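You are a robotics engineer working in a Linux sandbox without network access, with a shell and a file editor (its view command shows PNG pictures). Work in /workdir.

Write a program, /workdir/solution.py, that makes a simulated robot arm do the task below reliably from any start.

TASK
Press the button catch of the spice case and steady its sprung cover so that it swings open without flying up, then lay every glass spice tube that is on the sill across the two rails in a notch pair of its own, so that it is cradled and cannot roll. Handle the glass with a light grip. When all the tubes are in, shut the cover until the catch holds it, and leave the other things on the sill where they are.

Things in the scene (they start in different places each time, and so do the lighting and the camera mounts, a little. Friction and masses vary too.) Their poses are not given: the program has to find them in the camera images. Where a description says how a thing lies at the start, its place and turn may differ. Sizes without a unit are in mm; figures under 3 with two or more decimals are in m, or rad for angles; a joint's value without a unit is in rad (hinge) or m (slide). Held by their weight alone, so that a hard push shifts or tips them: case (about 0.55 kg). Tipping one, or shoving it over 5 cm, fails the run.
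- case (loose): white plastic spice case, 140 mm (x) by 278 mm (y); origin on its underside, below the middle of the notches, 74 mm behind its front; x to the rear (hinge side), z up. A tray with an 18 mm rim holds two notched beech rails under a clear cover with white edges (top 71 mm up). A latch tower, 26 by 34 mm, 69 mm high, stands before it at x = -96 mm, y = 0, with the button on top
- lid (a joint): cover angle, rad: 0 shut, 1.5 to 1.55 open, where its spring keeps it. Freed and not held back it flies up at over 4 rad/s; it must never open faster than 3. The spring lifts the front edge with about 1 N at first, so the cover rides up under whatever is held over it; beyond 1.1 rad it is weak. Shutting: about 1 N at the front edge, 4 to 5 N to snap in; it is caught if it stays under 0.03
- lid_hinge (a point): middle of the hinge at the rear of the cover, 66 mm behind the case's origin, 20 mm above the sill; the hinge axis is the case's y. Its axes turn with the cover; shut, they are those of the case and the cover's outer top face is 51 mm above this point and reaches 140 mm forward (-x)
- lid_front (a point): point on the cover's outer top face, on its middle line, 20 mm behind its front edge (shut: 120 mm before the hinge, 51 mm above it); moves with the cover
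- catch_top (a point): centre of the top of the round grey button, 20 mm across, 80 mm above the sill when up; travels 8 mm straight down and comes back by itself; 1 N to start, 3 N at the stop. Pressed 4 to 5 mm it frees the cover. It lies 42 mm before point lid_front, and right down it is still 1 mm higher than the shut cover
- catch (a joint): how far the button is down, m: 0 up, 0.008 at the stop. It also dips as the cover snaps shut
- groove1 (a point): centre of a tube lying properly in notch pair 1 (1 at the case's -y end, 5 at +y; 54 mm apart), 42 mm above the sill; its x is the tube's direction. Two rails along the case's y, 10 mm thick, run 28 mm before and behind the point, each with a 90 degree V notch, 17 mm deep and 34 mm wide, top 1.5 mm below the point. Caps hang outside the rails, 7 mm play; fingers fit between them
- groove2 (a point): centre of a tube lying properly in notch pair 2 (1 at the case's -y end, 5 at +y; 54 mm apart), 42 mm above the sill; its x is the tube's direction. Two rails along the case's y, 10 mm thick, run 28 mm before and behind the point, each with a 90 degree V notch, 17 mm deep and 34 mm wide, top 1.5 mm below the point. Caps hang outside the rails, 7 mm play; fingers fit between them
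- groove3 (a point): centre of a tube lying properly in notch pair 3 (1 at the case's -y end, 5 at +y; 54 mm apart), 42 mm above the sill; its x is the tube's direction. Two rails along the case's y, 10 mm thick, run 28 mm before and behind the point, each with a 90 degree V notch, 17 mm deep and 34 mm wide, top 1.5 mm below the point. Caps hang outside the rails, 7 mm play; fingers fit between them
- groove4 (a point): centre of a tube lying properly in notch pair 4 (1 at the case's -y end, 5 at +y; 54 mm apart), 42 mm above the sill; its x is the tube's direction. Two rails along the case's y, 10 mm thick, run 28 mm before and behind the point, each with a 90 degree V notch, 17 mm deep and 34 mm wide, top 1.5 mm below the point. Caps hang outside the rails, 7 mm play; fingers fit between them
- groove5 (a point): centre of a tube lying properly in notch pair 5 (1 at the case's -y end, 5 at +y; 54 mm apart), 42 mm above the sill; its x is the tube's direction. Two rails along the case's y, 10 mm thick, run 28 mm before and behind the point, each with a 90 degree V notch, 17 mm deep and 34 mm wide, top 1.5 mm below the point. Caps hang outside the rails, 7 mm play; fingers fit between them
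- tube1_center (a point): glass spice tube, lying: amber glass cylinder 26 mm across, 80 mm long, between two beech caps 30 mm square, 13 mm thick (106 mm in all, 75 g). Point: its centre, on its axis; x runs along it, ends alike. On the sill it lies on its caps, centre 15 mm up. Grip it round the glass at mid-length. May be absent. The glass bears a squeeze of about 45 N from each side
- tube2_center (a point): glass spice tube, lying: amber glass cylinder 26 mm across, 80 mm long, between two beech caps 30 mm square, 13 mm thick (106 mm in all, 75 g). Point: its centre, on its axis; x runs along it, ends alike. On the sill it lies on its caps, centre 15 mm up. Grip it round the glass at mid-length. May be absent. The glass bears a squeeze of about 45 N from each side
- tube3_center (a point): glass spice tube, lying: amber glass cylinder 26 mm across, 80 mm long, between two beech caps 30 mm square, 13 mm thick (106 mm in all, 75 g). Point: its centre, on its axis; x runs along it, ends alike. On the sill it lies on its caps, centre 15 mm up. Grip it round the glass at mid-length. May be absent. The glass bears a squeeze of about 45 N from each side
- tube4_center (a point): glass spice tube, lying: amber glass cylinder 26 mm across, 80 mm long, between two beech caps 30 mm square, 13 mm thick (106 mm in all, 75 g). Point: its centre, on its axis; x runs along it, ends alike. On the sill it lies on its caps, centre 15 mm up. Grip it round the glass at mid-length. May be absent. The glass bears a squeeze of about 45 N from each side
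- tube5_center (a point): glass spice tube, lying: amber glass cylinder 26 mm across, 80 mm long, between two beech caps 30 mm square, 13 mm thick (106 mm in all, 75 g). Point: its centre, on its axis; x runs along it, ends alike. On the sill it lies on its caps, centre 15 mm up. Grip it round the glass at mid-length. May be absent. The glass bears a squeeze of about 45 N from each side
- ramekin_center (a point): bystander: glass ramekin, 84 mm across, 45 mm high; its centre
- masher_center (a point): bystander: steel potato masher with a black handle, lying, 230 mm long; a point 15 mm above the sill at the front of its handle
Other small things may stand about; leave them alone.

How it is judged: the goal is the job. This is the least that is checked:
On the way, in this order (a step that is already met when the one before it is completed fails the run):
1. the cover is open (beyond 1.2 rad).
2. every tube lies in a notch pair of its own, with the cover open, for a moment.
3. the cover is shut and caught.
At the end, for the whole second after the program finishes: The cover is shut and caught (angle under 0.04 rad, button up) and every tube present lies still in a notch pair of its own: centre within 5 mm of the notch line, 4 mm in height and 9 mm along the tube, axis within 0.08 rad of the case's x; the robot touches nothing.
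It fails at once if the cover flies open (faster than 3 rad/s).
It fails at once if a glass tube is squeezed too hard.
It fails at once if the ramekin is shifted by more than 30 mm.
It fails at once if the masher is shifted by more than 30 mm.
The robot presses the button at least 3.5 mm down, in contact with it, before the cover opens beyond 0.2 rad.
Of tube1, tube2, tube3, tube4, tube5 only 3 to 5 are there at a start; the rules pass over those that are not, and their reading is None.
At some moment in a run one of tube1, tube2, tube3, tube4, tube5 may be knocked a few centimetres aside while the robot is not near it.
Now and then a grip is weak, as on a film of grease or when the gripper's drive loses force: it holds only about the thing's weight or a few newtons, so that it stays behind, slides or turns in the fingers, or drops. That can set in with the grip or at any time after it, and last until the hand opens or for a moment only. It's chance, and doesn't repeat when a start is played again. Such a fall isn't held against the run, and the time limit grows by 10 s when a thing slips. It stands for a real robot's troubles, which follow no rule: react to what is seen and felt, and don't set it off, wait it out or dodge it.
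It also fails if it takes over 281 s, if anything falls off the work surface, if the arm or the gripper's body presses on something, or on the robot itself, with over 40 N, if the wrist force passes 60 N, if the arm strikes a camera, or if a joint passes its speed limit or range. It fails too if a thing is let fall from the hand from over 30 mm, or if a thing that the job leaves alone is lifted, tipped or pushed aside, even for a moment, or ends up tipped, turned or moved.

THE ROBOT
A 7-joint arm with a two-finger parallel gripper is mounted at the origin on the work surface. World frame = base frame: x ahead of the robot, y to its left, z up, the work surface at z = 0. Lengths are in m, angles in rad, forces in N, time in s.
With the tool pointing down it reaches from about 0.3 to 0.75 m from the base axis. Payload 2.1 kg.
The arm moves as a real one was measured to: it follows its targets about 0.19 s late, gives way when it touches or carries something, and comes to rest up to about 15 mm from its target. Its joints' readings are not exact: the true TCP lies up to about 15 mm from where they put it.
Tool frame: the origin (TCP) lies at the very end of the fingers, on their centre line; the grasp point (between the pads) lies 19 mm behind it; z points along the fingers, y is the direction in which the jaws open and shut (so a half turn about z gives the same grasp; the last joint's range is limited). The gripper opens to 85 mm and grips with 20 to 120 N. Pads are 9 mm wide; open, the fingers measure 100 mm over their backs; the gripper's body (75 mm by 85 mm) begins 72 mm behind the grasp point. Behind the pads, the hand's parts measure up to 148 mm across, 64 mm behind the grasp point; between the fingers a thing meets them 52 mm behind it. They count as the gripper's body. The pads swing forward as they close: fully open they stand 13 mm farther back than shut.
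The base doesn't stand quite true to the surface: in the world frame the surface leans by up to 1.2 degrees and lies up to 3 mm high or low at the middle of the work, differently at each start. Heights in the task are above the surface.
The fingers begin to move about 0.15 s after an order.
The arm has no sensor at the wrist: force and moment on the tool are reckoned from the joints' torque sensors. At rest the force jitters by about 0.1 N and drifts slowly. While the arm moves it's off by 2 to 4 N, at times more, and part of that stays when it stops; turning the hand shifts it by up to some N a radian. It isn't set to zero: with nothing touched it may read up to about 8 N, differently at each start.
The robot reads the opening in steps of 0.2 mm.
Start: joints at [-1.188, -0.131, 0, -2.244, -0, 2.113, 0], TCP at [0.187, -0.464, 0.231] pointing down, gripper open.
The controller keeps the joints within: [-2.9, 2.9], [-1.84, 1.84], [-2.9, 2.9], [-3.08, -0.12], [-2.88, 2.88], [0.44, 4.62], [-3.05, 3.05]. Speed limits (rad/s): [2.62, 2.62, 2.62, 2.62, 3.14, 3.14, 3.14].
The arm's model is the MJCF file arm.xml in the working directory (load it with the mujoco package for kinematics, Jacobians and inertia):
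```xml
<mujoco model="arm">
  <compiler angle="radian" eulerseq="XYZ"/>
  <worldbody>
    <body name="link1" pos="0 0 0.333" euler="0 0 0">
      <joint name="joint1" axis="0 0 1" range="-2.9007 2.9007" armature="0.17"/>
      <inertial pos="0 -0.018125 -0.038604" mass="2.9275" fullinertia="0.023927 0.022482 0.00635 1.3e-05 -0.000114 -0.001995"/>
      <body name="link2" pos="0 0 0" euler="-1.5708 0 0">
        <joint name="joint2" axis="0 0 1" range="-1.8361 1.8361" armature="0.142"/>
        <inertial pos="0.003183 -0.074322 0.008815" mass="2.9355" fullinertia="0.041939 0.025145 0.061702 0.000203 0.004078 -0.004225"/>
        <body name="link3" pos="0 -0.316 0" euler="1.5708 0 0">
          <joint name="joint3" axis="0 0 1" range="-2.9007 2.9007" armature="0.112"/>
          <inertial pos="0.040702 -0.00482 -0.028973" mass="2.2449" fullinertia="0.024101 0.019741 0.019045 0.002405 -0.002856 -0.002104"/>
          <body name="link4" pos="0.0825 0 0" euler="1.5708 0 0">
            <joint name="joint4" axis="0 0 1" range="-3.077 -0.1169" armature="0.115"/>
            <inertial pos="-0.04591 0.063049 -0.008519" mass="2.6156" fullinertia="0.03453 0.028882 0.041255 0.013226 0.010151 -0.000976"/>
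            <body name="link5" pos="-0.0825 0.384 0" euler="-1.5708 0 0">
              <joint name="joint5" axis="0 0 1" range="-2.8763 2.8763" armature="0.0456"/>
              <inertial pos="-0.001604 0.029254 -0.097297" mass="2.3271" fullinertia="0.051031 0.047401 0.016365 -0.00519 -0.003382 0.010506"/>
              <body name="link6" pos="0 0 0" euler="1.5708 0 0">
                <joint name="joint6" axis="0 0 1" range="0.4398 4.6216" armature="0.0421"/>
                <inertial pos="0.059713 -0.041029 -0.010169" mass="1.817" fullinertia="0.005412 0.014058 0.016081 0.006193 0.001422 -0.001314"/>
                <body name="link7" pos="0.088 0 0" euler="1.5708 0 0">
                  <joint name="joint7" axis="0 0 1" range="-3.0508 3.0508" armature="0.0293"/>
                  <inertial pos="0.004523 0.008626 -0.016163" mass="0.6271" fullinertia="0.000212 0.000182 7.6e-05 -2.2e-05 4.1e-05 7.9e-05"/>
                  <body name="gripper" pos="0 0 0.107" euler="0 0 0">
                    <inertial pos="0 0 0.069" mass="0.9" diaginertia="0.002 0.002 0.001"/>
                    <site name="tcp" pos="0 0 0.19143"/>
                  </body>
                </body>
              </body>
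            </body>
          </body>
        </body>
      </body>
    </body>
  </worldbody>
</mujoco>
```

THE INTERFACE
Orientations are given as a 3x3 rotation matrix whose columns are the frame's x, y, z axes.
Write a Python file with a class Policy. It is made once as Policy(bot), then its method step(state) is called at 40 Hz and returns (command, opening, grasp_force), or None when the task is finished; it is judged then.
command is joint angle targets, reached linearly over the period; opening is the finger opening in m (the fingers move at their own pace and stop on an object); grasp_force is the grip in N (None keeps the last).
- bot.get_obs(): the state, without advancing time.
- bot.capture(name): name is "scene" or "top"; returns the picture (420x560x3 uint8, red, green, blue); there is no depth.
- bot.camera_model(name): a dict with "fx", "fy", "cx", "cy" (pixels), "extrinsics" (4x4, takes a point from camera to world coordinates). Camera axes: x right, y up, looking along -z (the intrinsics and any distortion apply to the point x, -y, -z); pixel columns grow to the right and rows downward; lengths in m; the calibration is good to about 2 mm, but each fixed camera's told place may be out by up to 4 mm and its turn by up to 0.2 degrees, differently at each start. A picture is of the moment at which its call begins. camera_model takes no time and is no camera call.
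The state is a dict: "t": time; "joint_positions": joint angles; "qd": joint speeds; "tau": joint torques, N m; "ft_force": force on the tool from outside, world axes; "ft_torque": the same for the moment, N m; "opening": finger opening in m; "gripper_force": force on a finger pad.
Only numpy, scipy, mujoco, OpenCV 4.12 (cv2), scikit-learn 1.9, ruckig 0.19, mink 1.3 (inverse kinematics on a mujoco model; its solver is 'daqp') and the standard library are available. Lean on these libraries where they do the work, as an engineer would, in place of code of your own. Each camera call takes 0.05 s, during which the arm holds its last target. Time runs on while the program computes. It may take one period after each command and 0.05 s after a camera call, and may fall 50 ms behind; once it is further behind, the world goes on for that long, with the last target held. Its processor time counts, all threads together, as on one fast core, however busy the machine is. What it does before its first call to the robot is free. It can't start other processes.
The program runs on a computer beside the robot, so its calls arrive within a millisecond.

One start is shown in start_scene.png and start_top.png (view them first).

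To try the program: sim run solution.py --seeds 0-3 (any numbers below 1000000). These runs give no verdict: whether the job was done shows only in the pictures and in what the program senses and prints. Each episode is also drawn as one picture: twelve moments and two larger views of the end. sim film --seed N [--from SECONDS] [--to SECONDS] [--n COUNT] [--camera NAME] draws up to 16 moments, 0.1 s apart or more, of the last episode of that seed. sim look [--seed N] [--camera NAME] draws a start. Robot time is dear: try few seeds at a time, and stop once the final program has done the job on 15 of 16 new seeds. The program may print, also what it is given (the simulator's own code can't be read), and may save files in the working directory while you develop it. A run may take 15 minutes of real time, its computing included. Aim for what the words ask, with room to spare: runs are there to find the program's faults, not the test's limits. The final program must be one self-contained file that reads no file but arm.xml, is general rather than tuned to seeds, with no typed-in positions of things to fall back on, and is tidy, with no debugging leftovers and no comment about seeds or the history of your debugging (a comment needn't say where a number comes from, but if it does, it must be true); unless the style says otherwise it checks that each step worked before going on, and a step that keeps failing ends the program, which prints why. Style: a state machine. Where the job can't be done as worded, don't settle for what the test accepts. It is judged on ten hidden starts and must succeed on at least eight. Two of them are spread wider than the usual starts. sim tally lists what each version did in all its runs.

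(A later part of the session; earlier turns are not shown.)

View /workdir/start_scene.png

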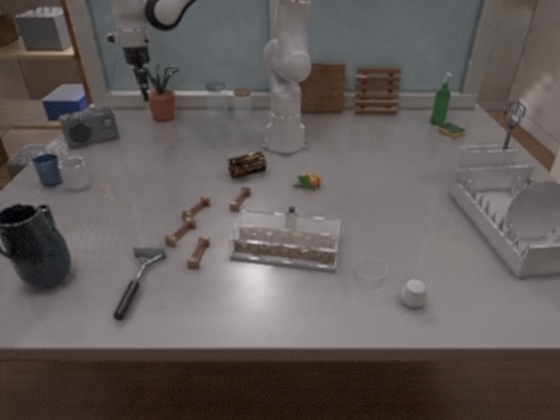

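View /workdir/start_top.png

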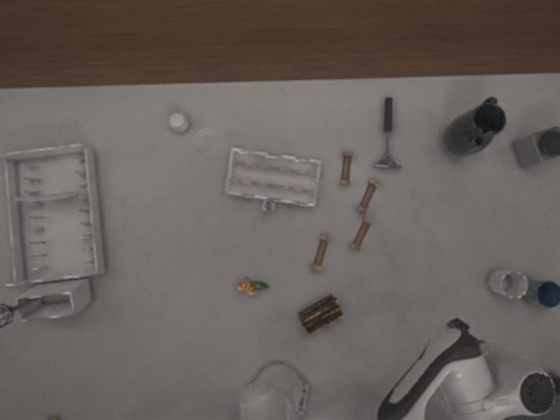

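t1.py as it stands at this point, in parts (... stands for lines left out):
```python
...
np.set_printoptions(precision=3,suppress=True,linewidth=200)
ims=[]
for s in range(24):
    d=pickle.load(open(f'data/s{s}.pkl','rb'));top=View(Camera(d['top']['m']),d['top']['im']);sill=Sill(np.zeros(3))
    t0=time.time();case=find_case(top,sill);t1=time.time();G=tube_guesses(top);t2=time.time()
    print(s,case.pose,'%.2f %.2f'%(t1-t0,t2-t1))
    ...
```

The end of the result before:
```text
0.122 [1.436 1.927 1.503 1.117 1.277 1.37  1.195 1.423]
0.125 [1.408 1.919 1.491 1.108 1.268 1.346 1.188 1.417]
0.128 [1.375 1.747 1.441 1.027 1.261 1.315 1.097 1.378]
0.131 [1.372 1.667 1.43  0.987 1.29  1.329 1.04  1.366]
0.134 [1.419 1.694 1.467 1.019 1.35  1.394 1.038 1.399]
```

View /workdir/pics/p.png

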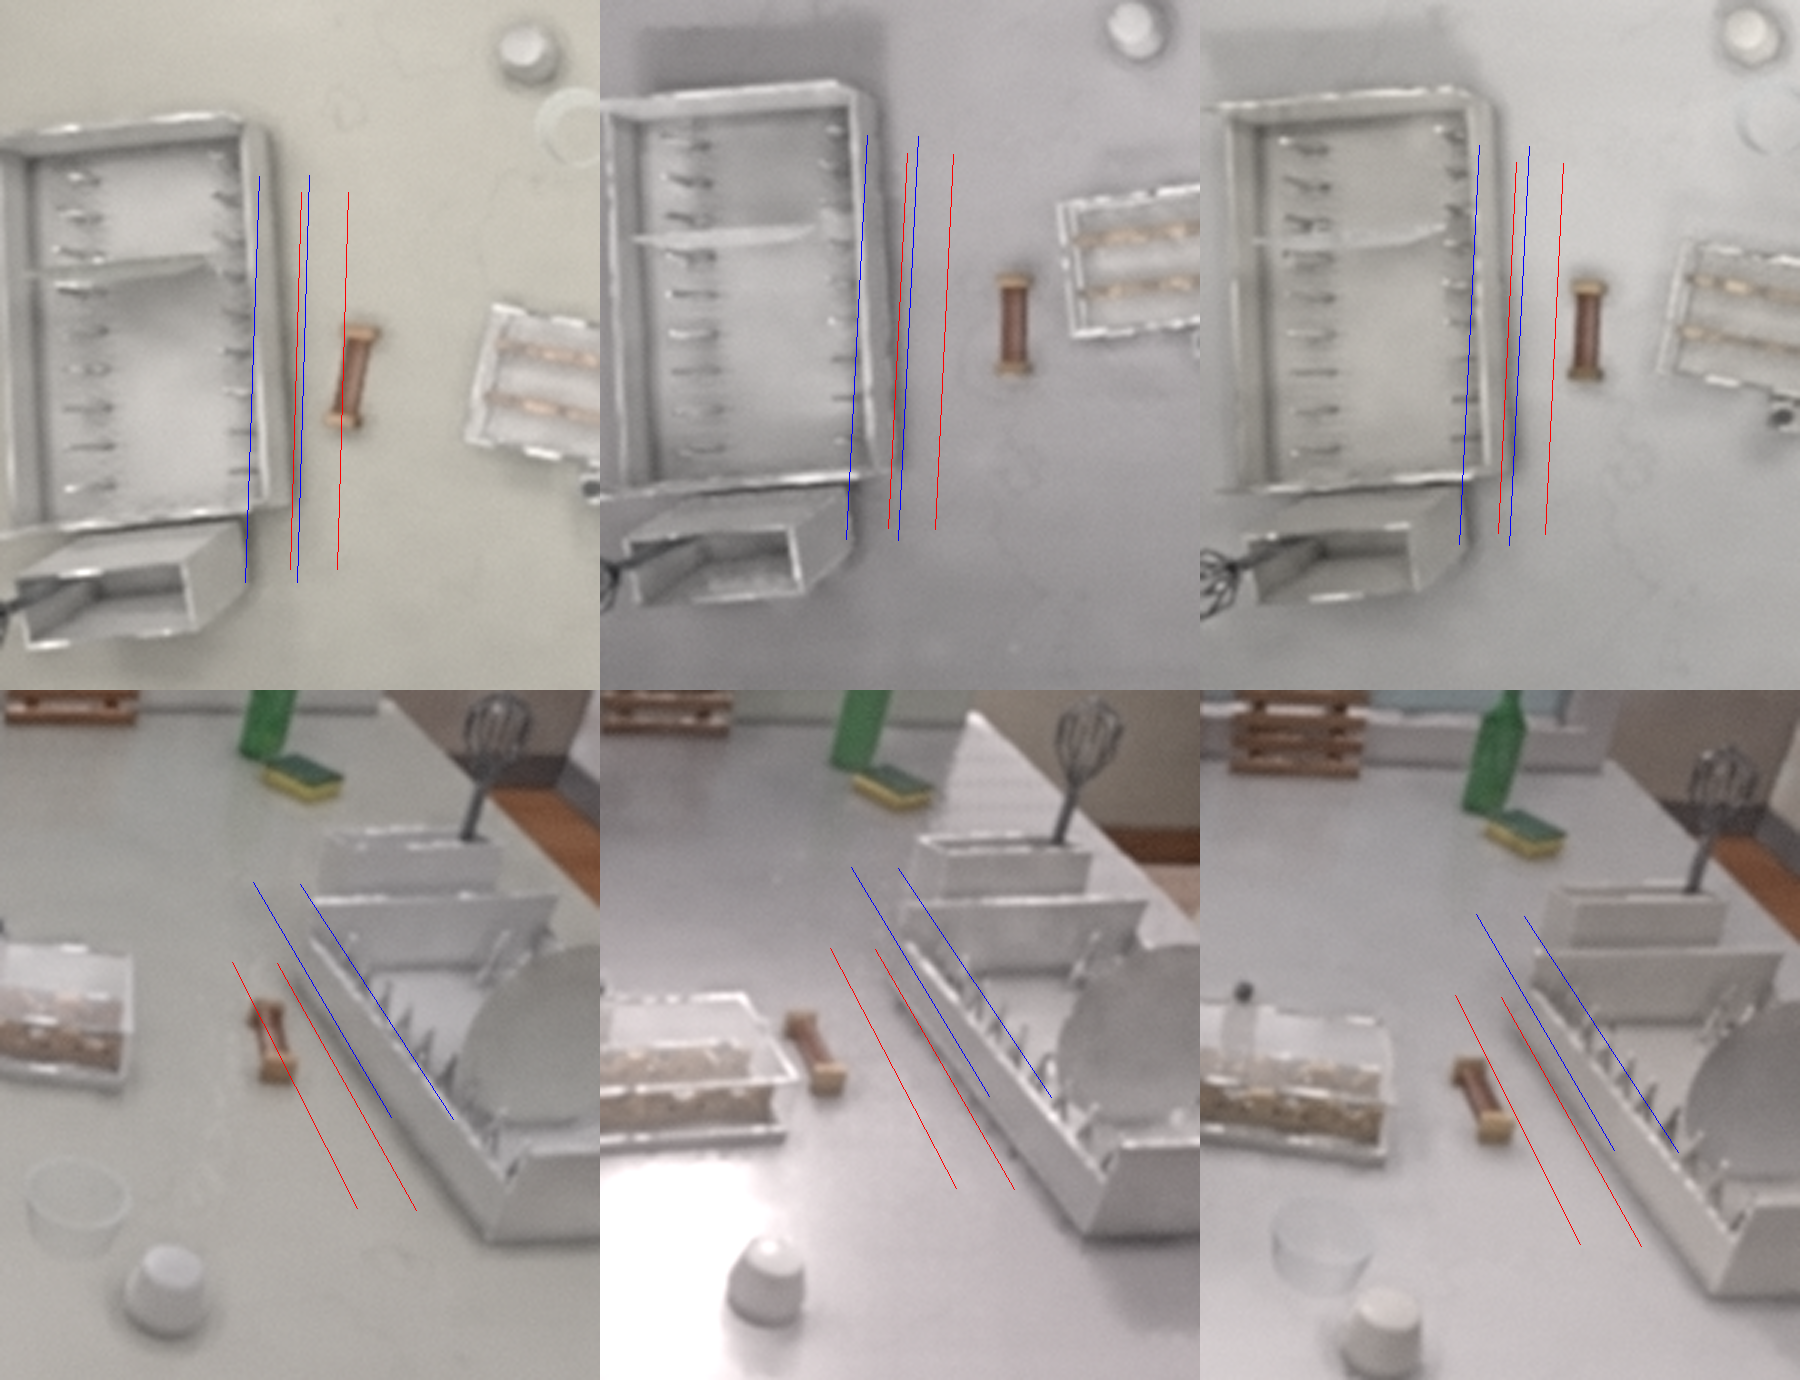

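```bash
cd /workdir; python - <<'E'
s=open('part1.py').read()
s=s.replace("0.028, 0.005, 0.130, 0.0405","0.028, 0.005, 0.131, 0.0405")
i=s.index("class Plan:");j=s.index("def fit_case")
s=s[:i]+'''class Plan:
    """A picture resampled on a level grid over the arm's reach, to search with templates."""
    CELL = 0.003
    POINTS = np.mgrid[0.2:0.9:CELL, -0.62:0.62:CELL].transpose(1, 2, 0)

    def __init__(self, camera, image, height):
        self.image = camera.sample(image, np.dstack([self.POINTS, np.full(self.POINTS.shape[:2], height)]))

    def search(self, regions, yaws, radius, faint):
        """Each cell's best score and yaw. regions(along, across) gives the template's warm and
        its cold regions; the score is the contrast of the least warm against the least cold."""
        image = np.clip(self.image, 0, 0.25)
        cells = int(radius / self.CELL)
        x, y = np.mgrid[-cells:cells + 1, -cells:cells + 1] * self.CELL
        scores = []
        for yaw in yaws:
            c, s = np.cos(yaw), np.sin(yaw)
            warm, cold = ([cv2.filter2D(image, -1, np.float32(r / r.sum())) for r in group]
                          for group in regions(c * x + s * y, c * y - s * x))
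            warm, cold = np.min(warm, axis=0), np.max(cold, axis=0)
            scores.append((warm - cold) / (warm + faint))
        return np.max(scores, axis=0), yaws[np.argmax(scores, axis=0)]


def find_case(top, sill):
    """The case, by its pair of rails, or None. Its front is taken to face the robot."""
    def regions(x, y):
        span = np.abs(y) < RAIL_HALF_LENGTH
        from_rail = np.abs(np.abs(x) - RAIL_X)
        return ([span & (np.abs(x - side * RAIL_X) < 0.005) for side in (-1, 1)],
                [span & (from_rail > 0.013) & (from_rail < 0.022)])

    plan = Plan(top.camera, top.warmth + 0.02, 0.035)
    score, yaws = plan.search(regions, np.arange(-0.9, 0.91, 0.05), 0.14, 0.1)
    cell = np.unravel_index(score.argmax(), score.shape)
    if score[cell] < 0.1:
        return None
    case = Case(sill, [*plan.POINTS[cell], yaws[cell]])
    for _ in range(3):
        case = fit_case(top, sill, case, [])
    return case


'''+s[j:]
i=s.index("def tube_guesses")
s=s[:i]+'''def tube_guesses(top, case):
    """Warm bars of a tube's size with nothing warm beside their middle, best first."""
    def regions(x, y):
        body = (np.abs(x) < TUBE_HALF) & (np.abs(y) < 0.011)
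        return ([body & (x >= 0), body & (x <= 0)],
                [(np.abs(x) < 0.018) & (np.abs(y - side * 0.024) < 0.004) for side in (-1, 1)])

    window = Window(top, case.rails(), 6)
    rails = window.draw(case.rails())
    warmth = top.warmth.copy()
    level = np.median(warmth[window.slice][rails > 0.6] / rails[rails > 0.6])
    warmth[window.slice] -= rails * np.clip(level, 0, None)
    plan = Plan(top.camera, warmth, 0.025)
    score, yaws = plan.search(regions, np.arange(24) * np.pi / 24, 0.056, 0.05)
    peaks = np.argwhere((score > 0.25) & (score == ndimage.maximum_filter(score, 9)))
    peaks = sorted(map(tuple, peaks), key=lambda cell: -score[cell])[:14]
    return [Tube(np.r_[plan.POINTS[cell], 0.025], yaws[cell]) for cell in peaks]


def along_ray(camera, point, height):
    """The point at this height that the camera sees at the same pixel."""
    ray = point - camera.position
    return point + ray * (height - point[2]) / ray[2]


def looks_like_tube(top, tube, others, case):
    """Amber glass between warm caps, which explains most of the colour round it."""
    patch = TubePatch(top, tube, others, case)
    if patch.mask.sum() < 300:
        return False
    (glass, caps, *_), error = patch.match(tube)
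    without = paint([patch.rails], patch.observed)[1]
    explained = 1 - (error ** 2).sum() / (without ** 2).sum()
    return explained > 0.55 and glass[0] > max(0.035, 1.2 * glass[1]) and caps.sum() > 0.35 * glass.sum()


def find_tubes(top, case):
    tubes = []
    for guess in tube_guesses(top, case):
        inner = [t.world(np.outer(np.linspace(-0.04, 0.04, 9), [1, 0, 0]))[:, :2] for t in tubes]
        if any(np.linalg.norm(line - guess.centre[:2], axis=1).min() < 0.018 for line in inner):
            continue
        tube = rest(guess, case, [])
        tube.centre = along_ray(top.camera, guess.centre, tube.centre[2])
        tube = fit_tube(top, tube, tubes, case)
        if looks_like_tube(top, tube, tubes, case):
            tubes.append(tube)
    for _ in range(2):
        for i, tube in enumerate(tubes):
            others = tubes[:i] + tubes[i + 1:]
            filled = {notch_of(other, case) for other in others} - {None}
            tubes[i] = fit_tube(top, rest(tube, case, filled), others, case)
    return tubes


def notch_of(tube, case):
    """The notch pair that cradles the tube, or None."""
    x, y, _ = case.local(tube.centre)
    notch = int(np.abs(NOTCH_Y - y).argmin())
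    cradled = abs(x) < 0.0055 and abs(y - NOTCH_Y[notch]) < 0.004 and abs(fold(tube.yaw - case.yaw)) < 0.07
    return notch if cradled else None


def sill_samples(views, case, tubes):
    """Points of the sill under the tubes and the case. Each is found by sliding the thing along
    the top camera's line of sight until it matches the scene camera's picture."""
    scene, top = views["scene"], views["top"].camera
    offsets = np.arange(-0.016, 0.0161, 0.002)

    def best_shift(anchor, residual):
        def slid(x):
            return residual(along_ray(top, anchor, anchor[2] + x[0]) - anchor)
        start = min(offsets, key=lambda z: (slid([z]) ** 2).sum())
        return refine(slid, [start], [0.001])[0] * UP

    samples = []
    for tube in tubes:
        patch = TubePatch(scene, tube, [t for t in tubes if t is not tube], case)
        shift = best_shift(tube.centre, lambda d: patch.residual(Tube(tube.centre + d, tube.yaw)))
        samples.append(tube.centre + shift - CAP_HALF * UP)

    rails = case.rails()
    window = Window(scene, rails, 8)
    rear_edge = case.world(box((0.062, CASE_REAR), (-CASE_HALF_WIDTH, CASE_HALF_WIDTH), (0.067, 0.071)))
    mask = window.near(rails, 4) & ~window.near([rear_edge] + [s for t in tubes for s in t.solids()], 1)
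    observed = scene.warmth[window.slice][mask, None]

    def rail_residual(d):
        layers = [window.draw([tooth + d for tooth in rail])[mask] for rail in (rails[:6], rails[6:])]
        return soften(paint(layers, observed)[1].ravel(), 0.03)

    samples.append(case.origin + best_shift(case.world(0.03 * UP), rail_residual))
    return np.array(samples)


def fit_sill(samples):
    def residual(plane):
        return np.r_[(Sill(plane).height(samples) - samples[:, 2]) / 0.001, plane / (0.005, 0.012, 0.012)]
    return Sill(least_squares(residual, np.zeros(3), loss="soft_l1", x_scale=0.01).x)


def free_spot(top, case, near):
    """A bare patch of sill before or beside the case, close to a given point, or None."""
    grey = np.log(cv2.GaussianBlur(top.grey, (0, 0), 1) + 8)
    busy = np.abs(grey - cv2.GaussianBlur(grey, (0, 0), 4)) + 0.5 * np.abs(top.warmth)
    plan = Plan(top.camera, busy, 0.015)
    size = 2 * int(0.075 / plan.CELL) + 1
    clutter = cv2.dilate(plan.image, cv2.getStructuringElement(cv2.MORPH_ELLIPSE, (size, size)))
    local = case.local(np.dstack([plan.POINTS, np.zeros(clutter.shape)]))
    radius = np.linalg.norm(plan.POINTS, axis=2)
    beside = (np.abs(local[..., 1]) > CASE_HALF_WIDTH + 0.09) & (local[..., 0] < 0)
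    allowed = (beside | (local[..., 0] < -0.19)) & (radius > 0.4) & (radius < 0.68) & (clutter < 0.09)
    if not allowed.any():
        return None
    cost = clutter + 0.1 * np.linalg.norm(plan.POINTS - near[:2], axis=2)
    spot = local[allowed][cost[allowed].argmin()]
    return case.world([*spot[:2], CAP_HALF])


def cover_is_open(views, case):
    return None


def has_moved(before, now, tube):
    """Whether the tube is no longer where an earlier view of the same camera shows it."""
    window = Window(now, tube.solids(), 4)
    mask = window.near(tube.solids(), 2)
    a, b = (view.warmth[window.slice][mask] for view in (before, now))
    return np.corrcoef(a, b)[0, 1] < 0.85


def held_pose(scene, empty, expected):
    """How far the held tube has sunk and turned in the fingers, as the scene camera sees it."""
    def posed(x):
        return Tube(expected.centre - x[0] * UP, expected.yaw, expected.pitch + x[1])

    pitches = np.arange(-1.5, 1.6, 0.15)
    swept = [solid for pitch in pitches for solid in posed([0, pitch]).solids()]
    window = Window(scene, swept, 6)
    mask = window.near(swept, 4) & (np.abs(empty.warmth[window.slice]) < 0.08)
    observed = scene.chroma[window.slice][mask]

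    def residual(x):
        return soften(paint([layer[mask] for layer in window.draw_tube(posed(x))], observed)[1].ravel(), 0.06)

    start = min(([sunk, pitch] for sunk in (0, 0.008) for pitch in pitches), key=lambda x: (residual(x) ** 2).sum())
    return refine(residual, start, [0.001, 0.03])
'''
open('part1.py','w').write(s)
E
cat > part2.py <<'E'


# ----------------------------------------------------------------- the hand and its room

FULL_OPEN = 0.085
PAD_THICK = 0.0075
GRIP_FORCE = 22.0
GRIP_DEPTH = 0.010          # fingertips beyond the axis of a held tube
CARRY_Z, OVER_COVER_Z = 0.100, 0.200    # fingertip heights above the sill


def tip_setback(opening):
    """How far the fingertips stand behind the TCP; each swings on a 57 mm link."""
    return 0.0567 - np.sqrt(0.057 ** 2 - (opening / 2 - 0.006) ** 2)


def tool_axes(pose):
    """A pose is (x, y, z, lean about x, lean about y, yaw); without lean it points down."""
    return Rotation.from_rotvec([pose[3], pose[4], 0]).as_matrix() @ turn(pose[5]) * (1, -1, -1)


def tip_pose(tips, yaw, opening, lean=(0.0, 0.0)):
    """The pose that has the middle between the fingertips at this point."""
    pose = np.r_[tips, lean, yaw]
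    pose[:3] += tool_axes(pose)[:, 2] * tip_setback(opening)
    return pose


def raised(pose, height):
    return pose + (0, 0, height, 0, 0, 0)


def hand_points(opening, holding=False):
    """Points on the outside of the hand, and of a tube in it, in the tool frame."""
    half, tip = opening / 2, -tip_setback(opening)
    outline = np.array([(0.0045, half + PAD_THICK, tip), (0.0045, half + PAD_THICK, tip - 0.023),
                        (0.0075, half + 0.013, tip - 0.025), (0.0075, half + 0.013, tip - 0.058),
                        (0.016, half + 0.031, tip - 0.066), (0.016, 0.068, -0.115), (0.016, 0.068, -0.135)])
    edge = np.vstack([np.linspace(a, b, 4) for a, b in zip(outline, outline[1:])])
    points = [edge * (sx, sy, 1) for sx in (-1, 1) for sy in (-1, 1)]
    points += [cylinder(0.038, (-0.145, -0.165, -0.19)), cylinder(0.055, (-0.2, -0.23))]
    if holding:
        points.append(box(np.linspace(-TUBE_HALF, TUBE_HALF, 7), (-CAP_HALF, CAP_HALF),
                          tip - GRIP_DEPTH + np.array([-CAP_HALF, CAP_HALF])))
    return np.vstack(points)


def box_distance(points, low, high):
    """Signed distance from points to a box whose sides lie along their axes."""
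    beyond = np.maximum(np.subtract(low, points), points - high)
    return np.linalg.norm(np.maximum(beyond, 0), axis=-1) + np.minimum(beyond.max(axis=-1), 0)


def cover_distance(local, angle):
    hinged = (local - HINGE) @ turn(0, -angle)
    return box_distance(hinged, (-COVER_REACH, -CASE_HALF_WIDTH, -0.002), (0, CASE_HALF_WIDTH, COVER_HEIGHT))


class Obstacles:
    """The case with its cover and the tubes that the hand must stay clear of."""

    def __init__(self, case, cover_open, tubes):
        self.case, self.tubes = case, tubes
        self.angle = COVER_OPEN if cover_open else 0.0

    def clearance(self, poses, shape):
        points = np.vstack([pose[:3] + shape @ tool_axes(pose).T for pose in poses])
        local = self.case.local(points)
        gaps = [cover_distance(local, self.angle),
                box_distance(local, (BUTTON[0] - 0.013, -0.017, 0), (BUTTON[0] + 0.013, 0.017, BUTTON[2]))]
        low = local[local[:, 2] < 0.05]
        for offset in box((-0.002, 0.002), (-0.002, 0.002), (0,)):
            height = support(low + offset, [])
            gaps.append((low[:, 2] - height)[height > 0] + 0.004)
        size = np.array([TUBE_HALF, CAP_HALF, CAP_HALF])
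        gaps += [box_distance((points - t.centre) @ turn(t.yaw, t.pitch), -size, size) for t in self.tubes]
        return np.concatenate(gaps).min()

    def route(self, start, goal, shape):
        """Waypoints between two poses: straight, round the case's front, or over the cover."""
        def before_case(pose):
            x, y, z = self.case.local(pose[:3])
            return np.r_[self.case.world([min(x, -0.1), y, z]), pose[3:]]

        def high(pose):
            return raised(pose, max(0, OVER_COVER_Z - self.case.local(pose[:3])[2]))

        over = [high(start), high(goal), goal]
        for way in ([goal], [before_case(start), before_case(goal), goal]):
            poses = np.vstack([np.linspace(a, b, 14) for a, b in zip([start] + way, way)])
            aloft = Obstacles(self.case, self.angle > 0, [])
            if aloft.cover_clearance(poses, shape) > 0.03:
                return way
        return over

    def cover_clearance(self, poses, shape):
        points = np.vstack([pose[:3] + shape @ tool_axes(pose).T for pose in poses])
        return cover_distance(self.case.local(points), self.angle).min()


@dataclass
class Grasp:
    tube: Tube
    pose: np.ndarray
    opening: float
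    clearance: float
    cost: float


def plan_grasp(tube, obstacles):
    """The grasp at mid-length that has room enough with the least lean and the widest jaws."""
    case = obstacles.case
    yaw = case.yaw + fold(tube.yaw - case.yaw)
    along, across = turn(yaw)[:2, :2].T
    level = -tube.pitch * np.sign(np.cos(yaw - tube.yaw))
    if abs(level) < 0.05:
        level = 0.0
    grasps = []
    for opening in (0.046, 0.036):
        shape = hand_points(opening)
        for roll in (0.0, -0.15, 0.15):
            for twist in (0.0, -0.15, 0.15):
                pose = np.r_[tube.centre, roll * along + level * across, yaw + twist]
                depth = GRIP_DEPTH - abs(roll) * 0.02
                pose[:3] += tool_axes(pose)[:, 2] * (depth + tip_setback(2 * GLASS_RADIUS))
                room = obstacles.clearance([raised(pose, h) for h in np.arange(0, 0.13, 0.02)], shape)
                cost = -min(room, 0.008) + 0.02 * abs(roll) + 0.025 * abs(twist) + 0.1 * (0.046 - opening)
                grasps.append(Grasp(tube, pose, opening, room, cost))
                if cost <= -0.008:
                    return grasps[-1]
    return min(grasps, key=lambda grasp: grasp.cost)


def hinders_cover(tube, case):
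    """Whether the open cover would come near the tube or bar the hand from it."""
    local = case.local(np.vstack(tube.solids()))
    room = plan_grasp(tube, Obstacles(case, True, []))
    return cover_distance(local, COVER_OPEN).min() < 0.015 or (local[:, 0].max() > 0 and room.clearance < 0.007)


# ------------------------------------------------------------------------------ the arm

class Failure(Exception):
    """The job cannot be finished; the message says why."""


class Arm:
    """Kinematics and path tracking. Joint angles in here are true ones: reading plus offset."""
    # Stiffness and dry friction of the arm's own controller, fitted to its motion.
    JOINT_STIFFNESS = np.array([93, 47, 132, 48, 13, 23.5, 2.7])
    TOOL_STIFFNESS = np.repeat([235, 3.5], 3)
    FRICTION = np.array([1.25, 1.4, 1.5, 1.4, 0.9, 0.7, 0.125])
    LAG, PREVIEW = 0.19, 3
    LIMITS = np.array([(-2.9, -1.84, -2.9, -3.08, -2.88, 0.44, -3.05), (2.9, 1.84, 2.9, -0.12, 2.88, 4.62, 3.05)])
    TURN_RATE = 0.9

    def __init__(self):
        self.model = mujoco.MjModel.from_xml_path("arm.xml")
        self.data = mujoco.MjData(self.model)
        self.solver = mink.Configuration(self.model)
        self.tool_task = mink.FrameTask("tcp", "site", position_cost=1.0, orientation_cost=0.3)
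        self.upright_task = mink.PostureTask(self.model, cost=[0, 0, 0.02, 0, 0.01, 0, 0])
        self.upright_task.set_target(np.zeros(7))
        self.joint_limits = [mink.ConfigurationLimit(self.model, min_distance_from_limits=0.04)]
        self.offsets = np.zeros(7)
        self.integral = np.zeros(7)
        self.opening = FULL_OPEN
        self.state = self.pose = self.reference = None

    def forward(self, q):
        self.data.qpos[:] = q
        mujoco.mj_kinematics(self.model, self.data)
        return self.data.site_xpos[0].copy(), self.data.site_xmat[0].reshape(3, 3).copy()

    def jacobian(self, q):
        self.forward(q)
        mujoco.mj_comPos(self.model, self.data)
        jacobian = np.zeros((6, 7))
        mujoco.mj_jacSite(self.model, self.data, jacobian[:3], jacobian[3:], 0)
        return jacobian

    def joints(self):
        return self.state["joint_positions"] + self.offsets

    def tool(self):
        return self.forward(self.joints())

    def force(self):
        return np.array(self.state["ft_force"])

    def restart(self):
        """Take the arm's present place as its reference."""
        self.reference = self.joints()
        position, axes = self.tool()
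        lean = Rotation.align_vectors([axes[:, 2]], [-UP])[0]
        heading = lean.inv().apply(axes[:, 0])
        self.pose = np.r_[position, lean.as_rotvec()[:2], np.arctan2(heading[1], heading[0])]

    def solve(self, poses):
        self.solver.update(self.reference)
        path = []
        for pose in poses:
            self.tool_task.set_target(mink.SE3.from_rotation_and_translation(
                mink.SO3.from_matrix(tool_axes(pose)), pose[:3]))
            rate = mink.solve_ik(self.solver, [self.tool_task, self.upright_task], DT, "daqp",
                                 damping=1e-4, limits=self.joint_limits)
            self.solver.integrate_inplace(np.clip(rate, -1.8, 1.8), DT)
            path.append(self.solver.q)
        if np.linalg.norm(self.forward(path[-1])[0] - poses[-1][:3]) > 0.005:
            raise Failure(f"the point {poses[-1][:3].round(3)} is out of the arm's reach")
        return np.array(path)

    def command(self, now, ahead, rate):
        """Joint targets that make up for the arm's lag and friction and for what error is left."""
        q = self.joints()
        error = now - q
        self.integral = np.clip(self.integral + 3 * DT * np.clip(error, -0.005, 0.005), -0.03, 0.03)
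        jacobian = self.jacobian(q)
        stiffness = jacobian.T * self.TOOL_STIFFNESS @ jacobian + np.diag(self.JOINT_STIFFNESS)
        friction = np.linalg.solve(stiffness, self.FRICTION * np.tanh((rate + 3 * error) / 0.01))
        target = ahead + (self.LAG - self.PREVIEW * DT) * rate + 0.55 * error + self.integral + 0.6 * friction
        return np.clip(target - self.offsets, *self.LIMITS)

    def move(self, waypoints, speed, stop, openings=None, blend=0.6):
        """Follow waypoints with rounded corners. Returns False if stop(change of force) cut
        the move short. openings, one for each waypoint, are followed on the way."""
        points = np.column_stack([[self.pose, *waypoints],
                                  [self.opening, *(openings or [self.opening] * len(waypoints))]])
        steps = np.diff(points, axis=0)
        durations = np.maximum(np.linalg.norm(steps[:, :3], axis=1) / speed,
                               np.linalg.norm(steps[:, 3:6], axis=1) / self.TURN_RATE)
        knots = np.r_[0, np.cumsum(durations + 1e-6)]
        times = np.arange(-blend / 2 - self.PREVIEW * DT, knots[-1] + blend / 2 + DT, DT)
        window = np.hanning(2 * round(blend / DT / 2) + 1)
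        samples = np.column_stack([np.interp(times, knots, column) for column in points.T])
        samples = ndimage.convolve1d(samples, window / window.sum(), axis=0, mode="nearest")
        path = self.solve(samples[:, :6])
        rates = np.gradient(path, DT, axis=0)
        resting = self.force()
        for i, now in enumerate(path):
            if stop(self.force() - resting):
                self.restart()
                self.integral[:] = 0
                return False
            ahead = min(i + self.PREVIEW, len(path) - 1)
            if openings:
                self.opening = samples[min(i + 6, len(path) - 1), 6]
            yield self.command(now, path[ahead], rates[ahead])
        self.pose, self.reference = points[-1, :6], path[-1]
        return True

    def hold(self, seconds):
        for _ in range(round(seconds / DT)):
            yield self.command(self.reference, self.reference, np.zeros(7))

    def settle(self, tolerance=0.001, seconds=1.2):
        """Hold until the tool is still and at its reference, or the time is up."""
        for _ in range(round(seconds / DT)):
            yield from self.hold(DT)
            speed = np.linalg.norm(self.jacobian(self.joints())[:3] @ self.state["qd"])
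            if speed < 0.005 and np.linalg.norm(self.tool()[0] - self.pose[:3]) < tolerance:
                return

    def set_opening(self, opening):
        """Move the fingers and wait until they stand."""
        self.opening = opening
        yield from self.hold(0.25)
        for _ in range(12):
            before = self.state["opening"]
            yield from self.hold(0.1)
            if abs(self.state["opening"] - before) < 0.0005:
                return


def fit_hand_eye(arm, models, sightings):
    """Joint offsets and camera corrections that explain where the hand was seen, and the
    errors left, in pixels."""
    spread = np.r_[np.full(7, 0.012), np.tile(np.repeat([0.003, 0.0025], 3), 2)]

    def cameras(x):
        return {name: Camera(models[name], part) for name, part in zip(CAMERAS, x[7:].reshape(2, 6))}

    def errors(x):
        corrected, result = cameras(x), []
        for name, readings, pixel in sightings:
            position, axes = arm.forward(readings + x[:7])
            result.append(corrected[name].project(position + axes @ HAND_MARK) - pixel)
        return np.array(result)

    x = np.zeros(len(spread))
    for loss in ("soft_l1", "cauchy"):
        x = least_squares(lambda x: np.r_[errors(x).ravel() / 0.3, x / spread / 2], x, loss=loss, x_scale=spread).x
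    return x[:7], cameras(x), np.linalg.norm(errors(x), axis=1)


# --------------------------------------------------------------------- the state machine

class Policy:
    """Each state is a generator: it yields joint targets and returns the next state.

    calibrate -> measure -> survey, which looks at the scene, so checking the step before it,
    and chooses among:
        pick -> set_down    (a tube that is in the cover's way)
        open_cover
        pick -> lay         (or set_down, if the tube has shifted in the fingers)
        shut_cover
        the end
    """
    TRIES = {"calibrate": 2, "open the cover": 3, "shut the cover": 3, "find every tube": 3,
             "move a tube into place": 5, "keep clear of obstacles": 3}
    # Where the hand shows itself to the cameras: x, y and outward lean.
    SHOW = ((0.50, -0.30, 0.0), (0.56, -0.28, 0.9), (0.68, 0.0, 0.9), (0.56, 0.28, 0.9),
            (0.50, 0.26, 0.0), (0.62, 0.02, 0.0))
    SHOW_Z = 0.16
    PARK = np.array([0.27, 0.0, 0.22, 0.0, 0.0, 0.0])     # out of both cameras' way
    FAST, SLOW, CREEP = 0.28, 0.07, 0.015

    def __init__(self, bot):
        self.arm = Arm()
        self.bot = bot
        self.models = {name: bot.camera_model(name) for name in CAMERAS}
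        self.cameras = {name: Camera(model) for name, model in self.models.items()}
        self.tries = Counter()
        self.views = self.sill = self.case = self.grasp = self.goal = None
        self.tubes, self.tube_count, self.most_laid = [], 0, 0
        self.cover_open = self.loaded = False
        self.machine = self.run()

    def step(self, state):
        self.arm.state = state
        command = next(self.machine, None)
        return None if command is None else (command, self.arm.opening, GRIP_FORCE)

    def run(self):
        self.arm.restart()
        state = self.calibrate
        try:
            while state:
                state = yield from state()
            print(f"Done: {self.tube_count} tubes lie in their notches and the cover is shut.")
        except Failure as failure:
            print(f"Stopped in state {state.__name__}: {failure}.")

    # ---- helpers

    def attempt(self, what):
        self.tries[what] += 1
        if self.tries[what] > self.TRIES[what]:
            raise Failure(f"could not {what} in {self.TRIES[what]} tries")

    def look(self, name, frames=2):
        return View(self.cameras[name], [self.bot.capture(name) for _ in range(frames)])

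    def dropped(self):
        return self.arm.opening == 0 and self.arm.state["opening"] < 0.018

    def move(self, waypoints, speed, limit=20.0, **options):
        """A move that stops when the hand is pushed back or loses its tube."""
        return self.arm.move(waypoints, speed, lambda force: np.linalg.norm(force) > limit or self.dropped(),
                             **options)

    def travel(self, goal):
        """Go to a pose above the things on the sill, without meeting the cover."""
        holding = self.arm.opening == 0
        shape = hand_points(2 * GLASS_RADIUS if holding else self.arm.opening, holding)
        way = Obstacles(self.case, self.cover_open, []).route(self.arm.pose, goal, shape)
        arrived = yield from self.move(way, self.FAST)
        if not arrived and not self.dropped():
            self.attempt("keep clear of obstacles")
        return arrived

    def aloft(self, pose, height=CARRY_Z):
        return raised(pose, max(0.0, height - self.case.local(pose[:3])[2]))

    def over_case(self, local, opening, yaw=0.0):
        """The pose, square to the sill, with the fingertips at a point of the case's frame."""
        lean = (self.sill.plane[2], -self.sill.plane[1])
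        return tip_pose(self.case.world(local), self.case.yaw + yaw, opening, lean)

    def on_cover(self, angle, opening):
        """Jaws along the case's x, with the rear fingertip on the cover at this angle."""
        reach = HINGE[0] - (BUTTON[0] + PAD_THICK / 2 + 0.042)
        return self.over_case(cover_point(reach, angle) - (opening / 2, 0, 0), opening, -np.pi / 2)

    def free_notch(self, tube):
        """The nearest notch pair that no other tube lies on, or None."""
        lines = [self.case.local(t.world(np.outer(np.linspace(-TUBE_HALF, TUBE_HALF, 12), [1, 0, 0])))
                 for t in self.tubes if t is not tube]
        free = [n for n, y in enumerate(NOTCH_Y)
                if not any(((np.abs(p[:, 0]) < 0.07) & (np.abs(p[:, 1] - y) < 0.042)
                            & (np.abs(p[:, 1]) < CASE_HALF_WIDTH)).any() for p in lines)]
        return min(free, key=lambda n: abs(NOTCH_Y[n] - self.case.local(tube.centre)[1]), default=None)

    # ---- states

    def calibrate(self):
        """Show the open hand to both cameras and fit the joints' and the cameras' errors."""
        self.attempt("calibrate")
        if self.views is None:
            self.views = {name: self.look(name) for name in CAMERAS}
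        sightings = []
        for x, y, lean in self.SHOW:
            bearing = np.arctan2(y, x)
            pose = np.array([x, y, self.SHOW_Z + 0.03 * (self.tries["calibrate"] - 1),
                             lean * np.sin(bearing), -lean * np.cos(bearing), 0.6 * lean * bearing])
            if not (yield from self.move([pose], self.FAST)):
                raise Failure("the hand met something on its way")
            yield from self.arm.settle(0.01)
            for name in CAMERAS if lean else ("scene",):
                readings = np.array(self.bot.get_obs()["joint_positions"])
                pixel = locate_hand(self.look(name, 1), self.views[name], *self.arm.forward(readings))
                if pixel is not None:
                    sightings.append((name, readings, pixel))
        if len(sightings) < 7:
            return self.calibrate
        offsets, cameras, errors = fit_hand_eye(self.arm, self.models, sightings)
        agreeing = Counter(name for (name, _, _), error in zip(sightings, errors) if error < 0.6)
        if agreeing["top"] < 2 or agreeing["scene"] < 4:
            return self.calibrate
        self.arm.offsets, self.cameras = offsets, cameras
        self.arm.restart()
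        return self.measure

    def measure(self):
        """Find the case, count the tubes and fit the sill's plane to them."""
        yield from self.move([self.PARK], self.FAST)
        self.views = {name: self.look(name, 3) for name in CAMERAS}
        self.sill = Sill(np.zeros(3))
        self.case = find_case(self.views["top"], self.sill)
        if self.case is None:
            raise Failure("the case is not in sight")
        self.tubes = find_tubes(self.views["top"], self.case)
        self.tube_count = len(self.tubes)
        self.sill = fit_sill(sill_samples(self.views, self.case, self.tubes))
        self.case = Case(self.sill, self.case.pose)
        return self.survey

    def survey(self):
        """Get out of the way, see how things stand and choose what to do next."""
        if self.arm.opening == 0:
            yield from self.arm.set_opening(0.036)
        if np.abs(self.arm.pose - self.PARK).max() > 1e-3:
            yield from self.move([self.aloft(self.arm.pose)], 2 * self.SLOW, blend=0.4)
            if not (yield from self.travel(self.PARK)):
                return self.survey
        self.views = {name: self.look(name, 3) for name in CAMERAS}
        top = self.views["top"]
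        self.tubes = find_tubes(top, self.case)
        self.case = fit_case(top, self.sill, self.case, self.tubes)
        self.cover_open = cover_is_open(self.views, self.case)
        if self.cover_open is None: self.cover_open = self.tries["open the cover"] > 0 and not self.loaded
        if self.loaded and not self.cover_open:
            return None

        self.tube_count = max(self.tube_count, len(self.tubes))
        laid = {notch_of(tube, self.case) for tube in self.tubes} - {None}
        if len(laid) > self.most_laid:
            self.most_laid, self.tries["move a tube into place"] = len(laid), 0
        if self.cover_open:
            waiting = [tube for tube in self.tubes if notch_of(tube, self.case) is None]
        else:
            waiting = [tube for tube in self.tubes if hinders_cover(tube, self.case)]
        if waiting:
            return self.choose(waiting)
        if not self.cover_open:
            return self.open_cover
        if len(laid) < max(self.tube_count, 3):
            self.attempt("find every tube")
            return self.survey
        return self.shut_cover

    def choose(self, waiting):
        """Plan the grasp of the tube that is best taken next: one astray in the case comes first."""
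        self.attempt("move a tube into place")
        grasps = [plan_grasp(tube, Obstacles(self.case, self.cover_open, [t for t in self.tubes if t is not tube]))
                  for tube in waiting]

        def order(grasp):
            x, y, _ = np.abs(self.case.local(grasp.tube.centre))
            return grasp.clearance < 0.001, x > 0.1 or y > CASE_HALF_WIDTH, round(grasp.cost, 3), y

        self.grasp = min(grasps, key=order)
        if self.grasp.clearance < -0.008:
            raise Failure("a tube lies where the fingers have no room")
        self.goal = self.free_notch(self.grasp.tube) if self.cover_open else None
        return self.pick

    def pick(self):
        grasp, arm = self.grasp, self.arm
        arm.opening = grasp.opening
        if not (yield from self.travel(self.aloft(grasp.pose))):
            return self.survey
        if has_moved(self.views["scene"], self.look("scene"), grasp.tube) and not self.tries["recheck"]:
            self.tries["recheck"] = 1
            return self.survey
        self.tries["recheck"] = 0
        yield from self.move([raised(grasp.pose, 0.04)], 2 * self.SLOW, limit=10, blend=0.4)
        yield from arm.settle(0.0015)
        if not (yield from self.move([grasp.pose], 0.6 * self.SLOW, limit=7, blend=0.4)):
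            if arm.pose[2] > grasp.pose[2] + 0.005:
                return self.survey
        yield from arm.settle()
        yield from arm.set_opening(0.0)
        if abs(arm.state["opening"] - 2 * GLASS_RADIUS) > 0.003:
            yield from arm.set_opening(grasp.opening)
            return self.survey
        position, axes = arm.tool()
        self.held = (grasp.tube.centre - position) @ axes * (1, 0, 1)
        if not (yield from self.move([self.aloft(arm.pose)], 1.5 * self.SLOW, blend=0.5)):
            return self.survey if self.dropped() else self.put_back
        return self.set_down if self.goal is None else self.lay

    def holding(self, centre, yaw, lean=(0.0, 0.0)):
        """The pose that has the held tube's centre at this point."""
        pose = np.r_[centre, lean, yaw]
        pose[:3] -= tool_axes(pose) @ self.held
        return pose

    def lay(self):
        """Bring the tube in from the front, under the open cover's edge, and lower it into its notches."""
        arm, y = self.arm, NOTCH_Y[self.goal]

        def at(x, z):
            return self.holding(self.case.world([x, y, z]), self.case.yaw, (self.sill.plane[2], -self.sill.plane[1]))

        carry = CARRY_Z + GRIP_DEPTH
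        if not (yield from self.travel(at(-0.1, carry))):
            return self.survey if self.dropped() else self.set_down
        yield from arm.settle(0.003)
        position, axes = arm.tool()
        sunk, turned = held_pose(self.look("scene"), self.views["scene"], Tube(position + axes @ self.held, self.case.yaw))
        self.dbg = sunk, turned
        arrived = yield from self.move([at(-0.025, carry), at(0, GROOVE_Z + 0.025)], 1.5 * self.SLOW, limit=10, blend=0.5)
        if not arrived:
            return self.survey if self.dropped() else self.set_down
        yield from arm.settle()
        yield from self.move([at(0, GROOVE_Z + 0.001)], 2 * self.CREEP, limit=4.5, blend=0.3)
        yield from arm.settle(0.0015, 0.4)
        yield from arm.set_opening(0.042)
        yield from self.move([at(0, GROOVE_Z + 0.035), at(-0.03, carry + 0.005), at(-0.08, carry + 0.015)],
                             2 * self.SLOW, blend=0.4)
        return self.survey

    def put_back(self):
        """Lower a tube that would not come free to where it lay, and let go."""
        yield from self.move([self.grasp.pose], self.SLOW / 2, limit=25)
        yield from self.arm.set_opening(self.grasp.opening)
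        return self.survey

    def set_down(self):
        """Lay the held tube on a bare patch of the sill, to be picked up afresh."""
        spot = free_spot(self.views["top"], self.case, self.arm.pose)
        if spot is None:
            raise Failure("there is no bare patch of sill for the tube in the hand")
        down = self.holding(spot, self.case.yaw)
        yield from self.move([self.aloft(self.arm.pose)], self.SLOW)
        if not (yield from self.travel(self.aloft(down))):
            return self.survey if self.dropped() else self.set_down
        yield from self.arm.settle(0.003)
        yield from self.move([down], 0.6 * self.SLOW, limit=8, blend=0.4)
        yield from self.arm.settle(0.002, 0.5)
        yield from self.arm.set_opening(0.046)
        return self.survey

    def open_cover(self):
        """Press the button with the front finger while the rear one is over the cover, then let
        the cover ride up under the rear one. The jaws widen so that its front wall passes between them."""
        self.attempt("open the cover")
        arm = self.arm
        arm.opening = narrow = 0.042
        shut = self.on_cover(0.0, narrow)
        if not (yield from self.travel(raised(shut, 0.05))):
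            return self.survey
        yield from self.move([raised(shut, 0.018)], self.SLOW, limit=8, blend=0.4)
        yield from arm.settle()
        yield from self.press(shut, 7.0)
        yield from self.swing(narrow)
        return self.survey

    def press(self, pose, force):
        """Creep down to a pose and on, until the hand meets this force there or twice as much anywhere."""
        def pressed(change):
            return change[2] > (force if self.arm.tool()[0][2] < pose[2] + 0.003 else 2 * force)
        yield from self.arm.move([raised(pose, -0.012)], self.CREEP, pressed, blend=0.3)
        self.dbg = self.arm.tool()[0] - pose[:3]

    def swing(self, opening):
        """Rise along the cover's arc, so that it can open no faster than the hand lets it, and lift off."""
        if not (yield from self.move([self.on_cover(0.12, opening)], 1.5 * self.CREEP, blend=0.3)):
            raise Failure("the hand met something while steadying the cover")
        angles = np.linspace(0.16, 1.6, 37)
        openings = list(np.interp(angles, (0.25, 0.8), (opening, FULL_OPEN)))
        if not (yield from self.move([self.on_cover(*pair) for pair in zip(angles, openings)], self.SLOW,
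                                     openings=openings)):
            raise Failure("the hand met something while steadying the cover")
        yield from self.move([raised(self.on_cover(COVER_OPEN + 0.09, FULL_OPEN), 0.06)], self.SLOW, blend=0.4)
        self.cover_open = True

    def shut_cover(self):
        """Straddle the open cover, draw it down with the rear finger and press it into the catch.
        The hand leaves along the same arc, so a cover that was not caught opens gently again."""
        self.attempt("shut the cover")
        arm = self.arm
        arm.opening = FULL_OPEN
        behind = self.on_cover(COVER_OPEN + 0.11, FULL_OPEN)
        if not (yield from self.travel(raised(behind, 0.07))):
            return self.survey
        yield from arm.settle(0.002)
        arc = [self.on_cover(angle, FULL_OPEN) for angle in np.linspace(1.55, 0.12, 37)]
        if not (yield from self.move([behind], self.SLOW, limit=6, blend=0.4)):
            yield from self.move([raised(behind, 0.07)], self.SLOW)
            return self.survey
        self.loaded = True
        if (yield from self.move(arc, self.SLOW, limit=10)):
            yield from arm.settle(0.002, 0.5)
            yield from self.press(self.on_cover(0.0, FULL_OPEN), 9.0 + 2 * self.tries["shut the cover"])
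        yield from self.swing(FULL_OPEN)
        return self.survey
E
cat > devtail.py <<'E'


import pickle as _pk, time as _tm
np.set_printoptions(precision=4,suppress=True,linewidth=200)
_P=Policy
def _wrap(n,show):
    f=globals()[n]
    def g(*a,**k):
        r=f(*a,**k); print('    ',n,show(r,*a)); return r
    globals()[n]=g
_wrap('fit_hand_eye',lambda r,*a:((r[0]*1e3).round(1),r[2].round(2)))
_wrap('sill_samples',lambda r,*a:((r[:,2]*1e3).round(1),((r[:,2]-fit_sill(r).height(r))*1e3).round(1),fit_sill(r).plane))
_wrap('held_pose',lambda r,*a:r)
class Policy(_P):
    def __init__(s,bot):
        s.log=[];s.shots=[];s.name='';super().__init__(bot)
        for n in 'calibrate measure survey pick lay set_down put_back open_cover shut_cover'.split():
            def mk(n,f):
                def g():
                    s.name=n;t0=s.arm.state['t'];r=yield from f()
                    x=''
                    if n=='survey': x='open=%s case=%s '%(s.cover_open,s.case.pose)+' '.join('(%.0f %.0f %.0f %.2f)'%(*s.case.local(t.centre)*1e3,fold(t.yaw-s.case.yaw)) if notch_of(t,s.case) is None else 'N%d[%.1f %.1f %.2f]'%(notch_of(t,s.case),*(s.case.local(t.centre)[:2]-[0,NOTCH_Y[notch_of(t,s.case)]])*1e3,fold(t.yaw-s.case.yaw)) for t in s.tubes)
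                    if n=='pick': x='clr %.0f op %.3f/%.4f lean %s'%(s.grasp.clearance*1e3,s.grasp.opening,s.arm.state['opening'],s.grasp.pose[3:5].round(2))
                    print('%.1f %s->%s %s'%(t0,n,getattr(r,'__name__',r),x));return r
                g.__name__=n;return g
            setattr(s,n,mk(n,getattr(s,n)))
    def press(s,pose,force):
        r=yield from super().press(pose,force);print('     press',((s.arm.tool()[0]-pose[:3])*1e3).round(1),r);return r
    def look(s,name,frames=2):
        fr=[s.bot.capture(name) for _ in range(frames)]
        s.shots.append(dict(t=s.arm.state['t'],state=s.name,name=name,fr=fr,cam=(s.cameras[name].position,s.cameras[name].axes),case=None if s.case is None else (s.sill.plane,s.case.pose),tool=s.arm.tool(),held=getattr(s,'held',None)))
        return View(s.cameras[name],fr)
    def step(s,st):
        try: r=super().step(st)
        except Exception:
            import traceback;print(traceback.format_exc());r=None
        s.log.append((st['t'],*s.arm.tool()[0],*st['ft_force'],st['opening'],st['gripper_force'],s.arm.opening))
        if r is None:
            k='%.5f'%s.models['top']['extrinsics'][2,3];print('KEY',k);_pk.dump((np.array(s.log),s.shots,s.models),open(f'runs/{k}.pkl','wb'))
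        return r
E
mkdir -p runs; cat > go.sh <<'E'
#!/bin/bash
cat solution.py devtail.py > dev.py; sim run dev.py --seeds $1 > last.log 2>&1; cat last.log >> all.log
python - <<'P'
import re,os
for b in re.split(r'\n(?=seed \d+: )','\n'+open('last.log').read())[1:]:
    k=re.search(r'KEY (\S+)',b)
    if k: os.rename(f'runs/{k[1]}.pkl','runs/s%s.pkl'%re.match(r'seed (\d+)',b)[1])
P
cat last.log
E
chmod +x go.sh; cat part1.py part2.py > solution.py
cat > t1.py <<'E'
import pickle,time;from solution import *
np.set_printoptions(precision=1,suppress=True,linewidth=200)
for s in range(24):
    d=pickle.load(open(f'data/s{s}.pkl','rb'));V={n:View(Camera(d[n]['m']),d[n]['im']) for n in CAMERAS};top=V['top'];sill=Sill(np.zeros(3))
    t0=time.time();case=find_case(top,sill);t1=time.time();T=find_tubes(top,case);t2=time.time();S=sill_samples(V,case,T);t3=time.time()
    H=[t for t in T if hinders_cover(t,case)]
    print(s,case.pose*1e3,len(T),'%.2f %.2f %.2f'%(t1-t0,t2-t1,t3-t2),(S[:,2]-fit_sill(S).height(S))*1e3,[(case.local(t.centre)*1e3,round(plan_grasp(t,Obstacles(case,False,[])).clearance*1e3),free_spot(top,case,t.centre)*1e3) for t in H],[round(plan_grasp(t,Obstacles(case,True,[o for o in T if o is not t])).clearance*1e3) for t in T])
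a=Arm();a.state=dict(joint_positions=np.array([-1.188, -0.131, 0, -2.244, -0, 2.113, 0]),ft_force=np.zeros(3));a.restart();print(a.pose)
for x,y,lean in Policy.SHOW+((.27,0,0),):
    b=np.arctan2(y,x);t0=time.time();n=len(list(a.move([np.array([x,y,.16 if x>.3 else .22,lean*np.sin(b),-lean*np.cos(b),.6*lean*b])],.28,lambda f:False)));print(n,time.time()-t0,a.reference.round(2).tolist())
E
OMP_NUM_THREADS=1 python t1.py
```

```text
0 [ 481.3  202.7 -194.8] 5 0.47 0.49 0.05 [-0.5  0.2 -0.1  0.4 -0.1  0.3] [] [41, 85, 71, 57, 104]
1 [536.2  99.9 179.6] 5 0.44 0.51 0.05 [-1.6  0.2 -4.4  0.2  0.9  1. ] [(array([110. , 193.2,  15. ]), 26, array([425., 334.,  15.]))] [4, 54, 105, 83, 54]
2 [ 566.1  162.7 -165.4] 5 0.45 0.55 0.06 [ 0.3 -0.2 -0.3 -0.1 -0.8  3.2] [] [58, 48, 23, 15, 71]
3 [559.8  14.5  30. ] 5 0.45 0.52 0.05 [-0.8  0.1  0.5 -0.3  1.  -0.4] [] [86, 129, 91, 25, 20]
4 [ 565.5  188.3 -171.4] 5 0.45 0.51 0.05 [-0.6 -0.3  0.9 -0.5 -0.1  1.8] [] [61, 132, 72, 44, 31]
5 [492.3 195.9 -89.1] 5 0.46 0.55 0.05 [-0.1  0.4 -0.2 -0.  -2.3  2.2] [(array([110.3, 159.6,  15. ]), 12, array([317., 373.,  15.]))] [63, 42, -15, 83, 59]
6 [627.9  -3.5 -48.2] 3 0.45 0.48 0.04 [-0.7  0.2  0.3  0.2] [] [76, 71, 94]
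7 [ 524.5   98.1 -160.7] 3 0.46 0.46 0.04 [ 0.1 -0.3  0.1  0.2] [] [57, 39, 31]
8 [528.6 146.6 -78.1] 4 0.46 0.47 0.04 [-0.7  4.2 -0.4 -0.6  0.4] [] [90, 67, 119, 98]
9 [571.6 123.4 108.7] 3 0.47 0.49 0.03 [-1.2  0.3  0.5  0.2] [] [81, 65, 52]
10 [ 604.1   93.2 -144.2] 3 0.48 0.43 0.03 [-1.5 -1.3  1.   1.8] [] [278, 174, 85]
11 [500.3 164.5  81.5] 4 0.46 0.53 0.04 [ 0.4 -0.2 -0.4 -1.3  1.2] [] [10, 60, 57, 47]
12 [ 607.8  177.2 -129.2] 4 0.45 0.46 0.04 [ 0.2 -0.5 -0.1 -1.1  1.8] [] [49, 51, 79, 161]
13 [521.2 194.9  20.8] 4 0.45 0.47 0.04 [-0.4  0.1  0.  -0.8  2. ] [(array([112.6, 144.7,  15. ]), 12, array([515., 427.,  15.]))] [42, 97, 44, -12]
14 [597.6 223.5 147.4] 3 0.44 0.51 0.04 [-0.4  0.1 -1.   1.8] [] [70, 87, 87]
15 [ 532.7  257.2 -181. ] 3 0.45 0.44 0.04 [ 0.1 -0.4 -0.9  1.4] [] [147, 116, 98]
16 [638.4 147.2 -60.3] 5 0.45 0.50 0.05 [ 2.2  0.4 -9.4  3.4 -2.7 -0.3] [] [134, 160, 61, 82, 41]
17 [552.  -27.3 -53.3] 4 0.44 0.47 0.04 [-5.3 -0.1 -1.   1.4  1.7] [] [55, 273, 105, 18]
18 [ 644.3   26.  -167.6] 5 0.48 0.49 0.05 [-0.4 -0.5 -0.7 -0.4  1.7  1.2] [] [100, 50, 171, 11, 44]
19 [ 623.2   61.9 -171.9] 4 0.48 0.45 0.05 [-0.5  0.7 -0.6 -0.5  3.4] [] [106, 113, 85, 127]
20 [536.8  91.5  10. ] 5 0.46 0.51 0.05 [-0.5 -0.  -1.  -0.   0.4  1.3] [] [126, 56, 83, 84, 67]
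21 [609.5  49.1  51.1] 3 0.46 0.47 0.03 [-0.7  1.  -0.7  0.8] [] [71, 88, 95]
22 [571.4 -25.   57.7] 5 0.45 0.52 0.05 [-0.1 -3.3  2.8  0.9 -1.   0.3] [] [277, 57, 56, 51, 37]
23 [ 526.2  225.9 -158.2] 5 0.46 0.53 0.05 [-1.1 -0.6  1.1 -0.2  0.1  1. ] [] [82, 112, 154, 74, 23]
[ 0.2 -0.5  0.2  0.  -0.  -1.2]
81 0.010532617568969727 [-0.54, 0.19, 0.0, -2.04, -0.0, 2.23, -0.54]
70 0.008693218231201172 [-0.46, 0.23, 0.0, -2.63, 0.0, 3.76, -0.21]
72 0.008785009384155273 [-0.0, 0.32, 0.0, -2.46, 0.0, 3.68, -0.0]
72 0.008898496627807617 [0.46, 0.23, 0.0, -2.63, 0.0, 3.76, 0.21]
70 0.008677959442138672 [0.48, 0.14, -0.0, -2.11, -0.0, 2.25, 0.48]
67 0.00795292854309082 [0.03, 0.29, -0.0, -1.89, -0.0, 2.18, 0.03]
79 0.009287595748901367 [-0.0, -0.93, -0.0, -2.89, -0.0, 1.96, -0.0]
```

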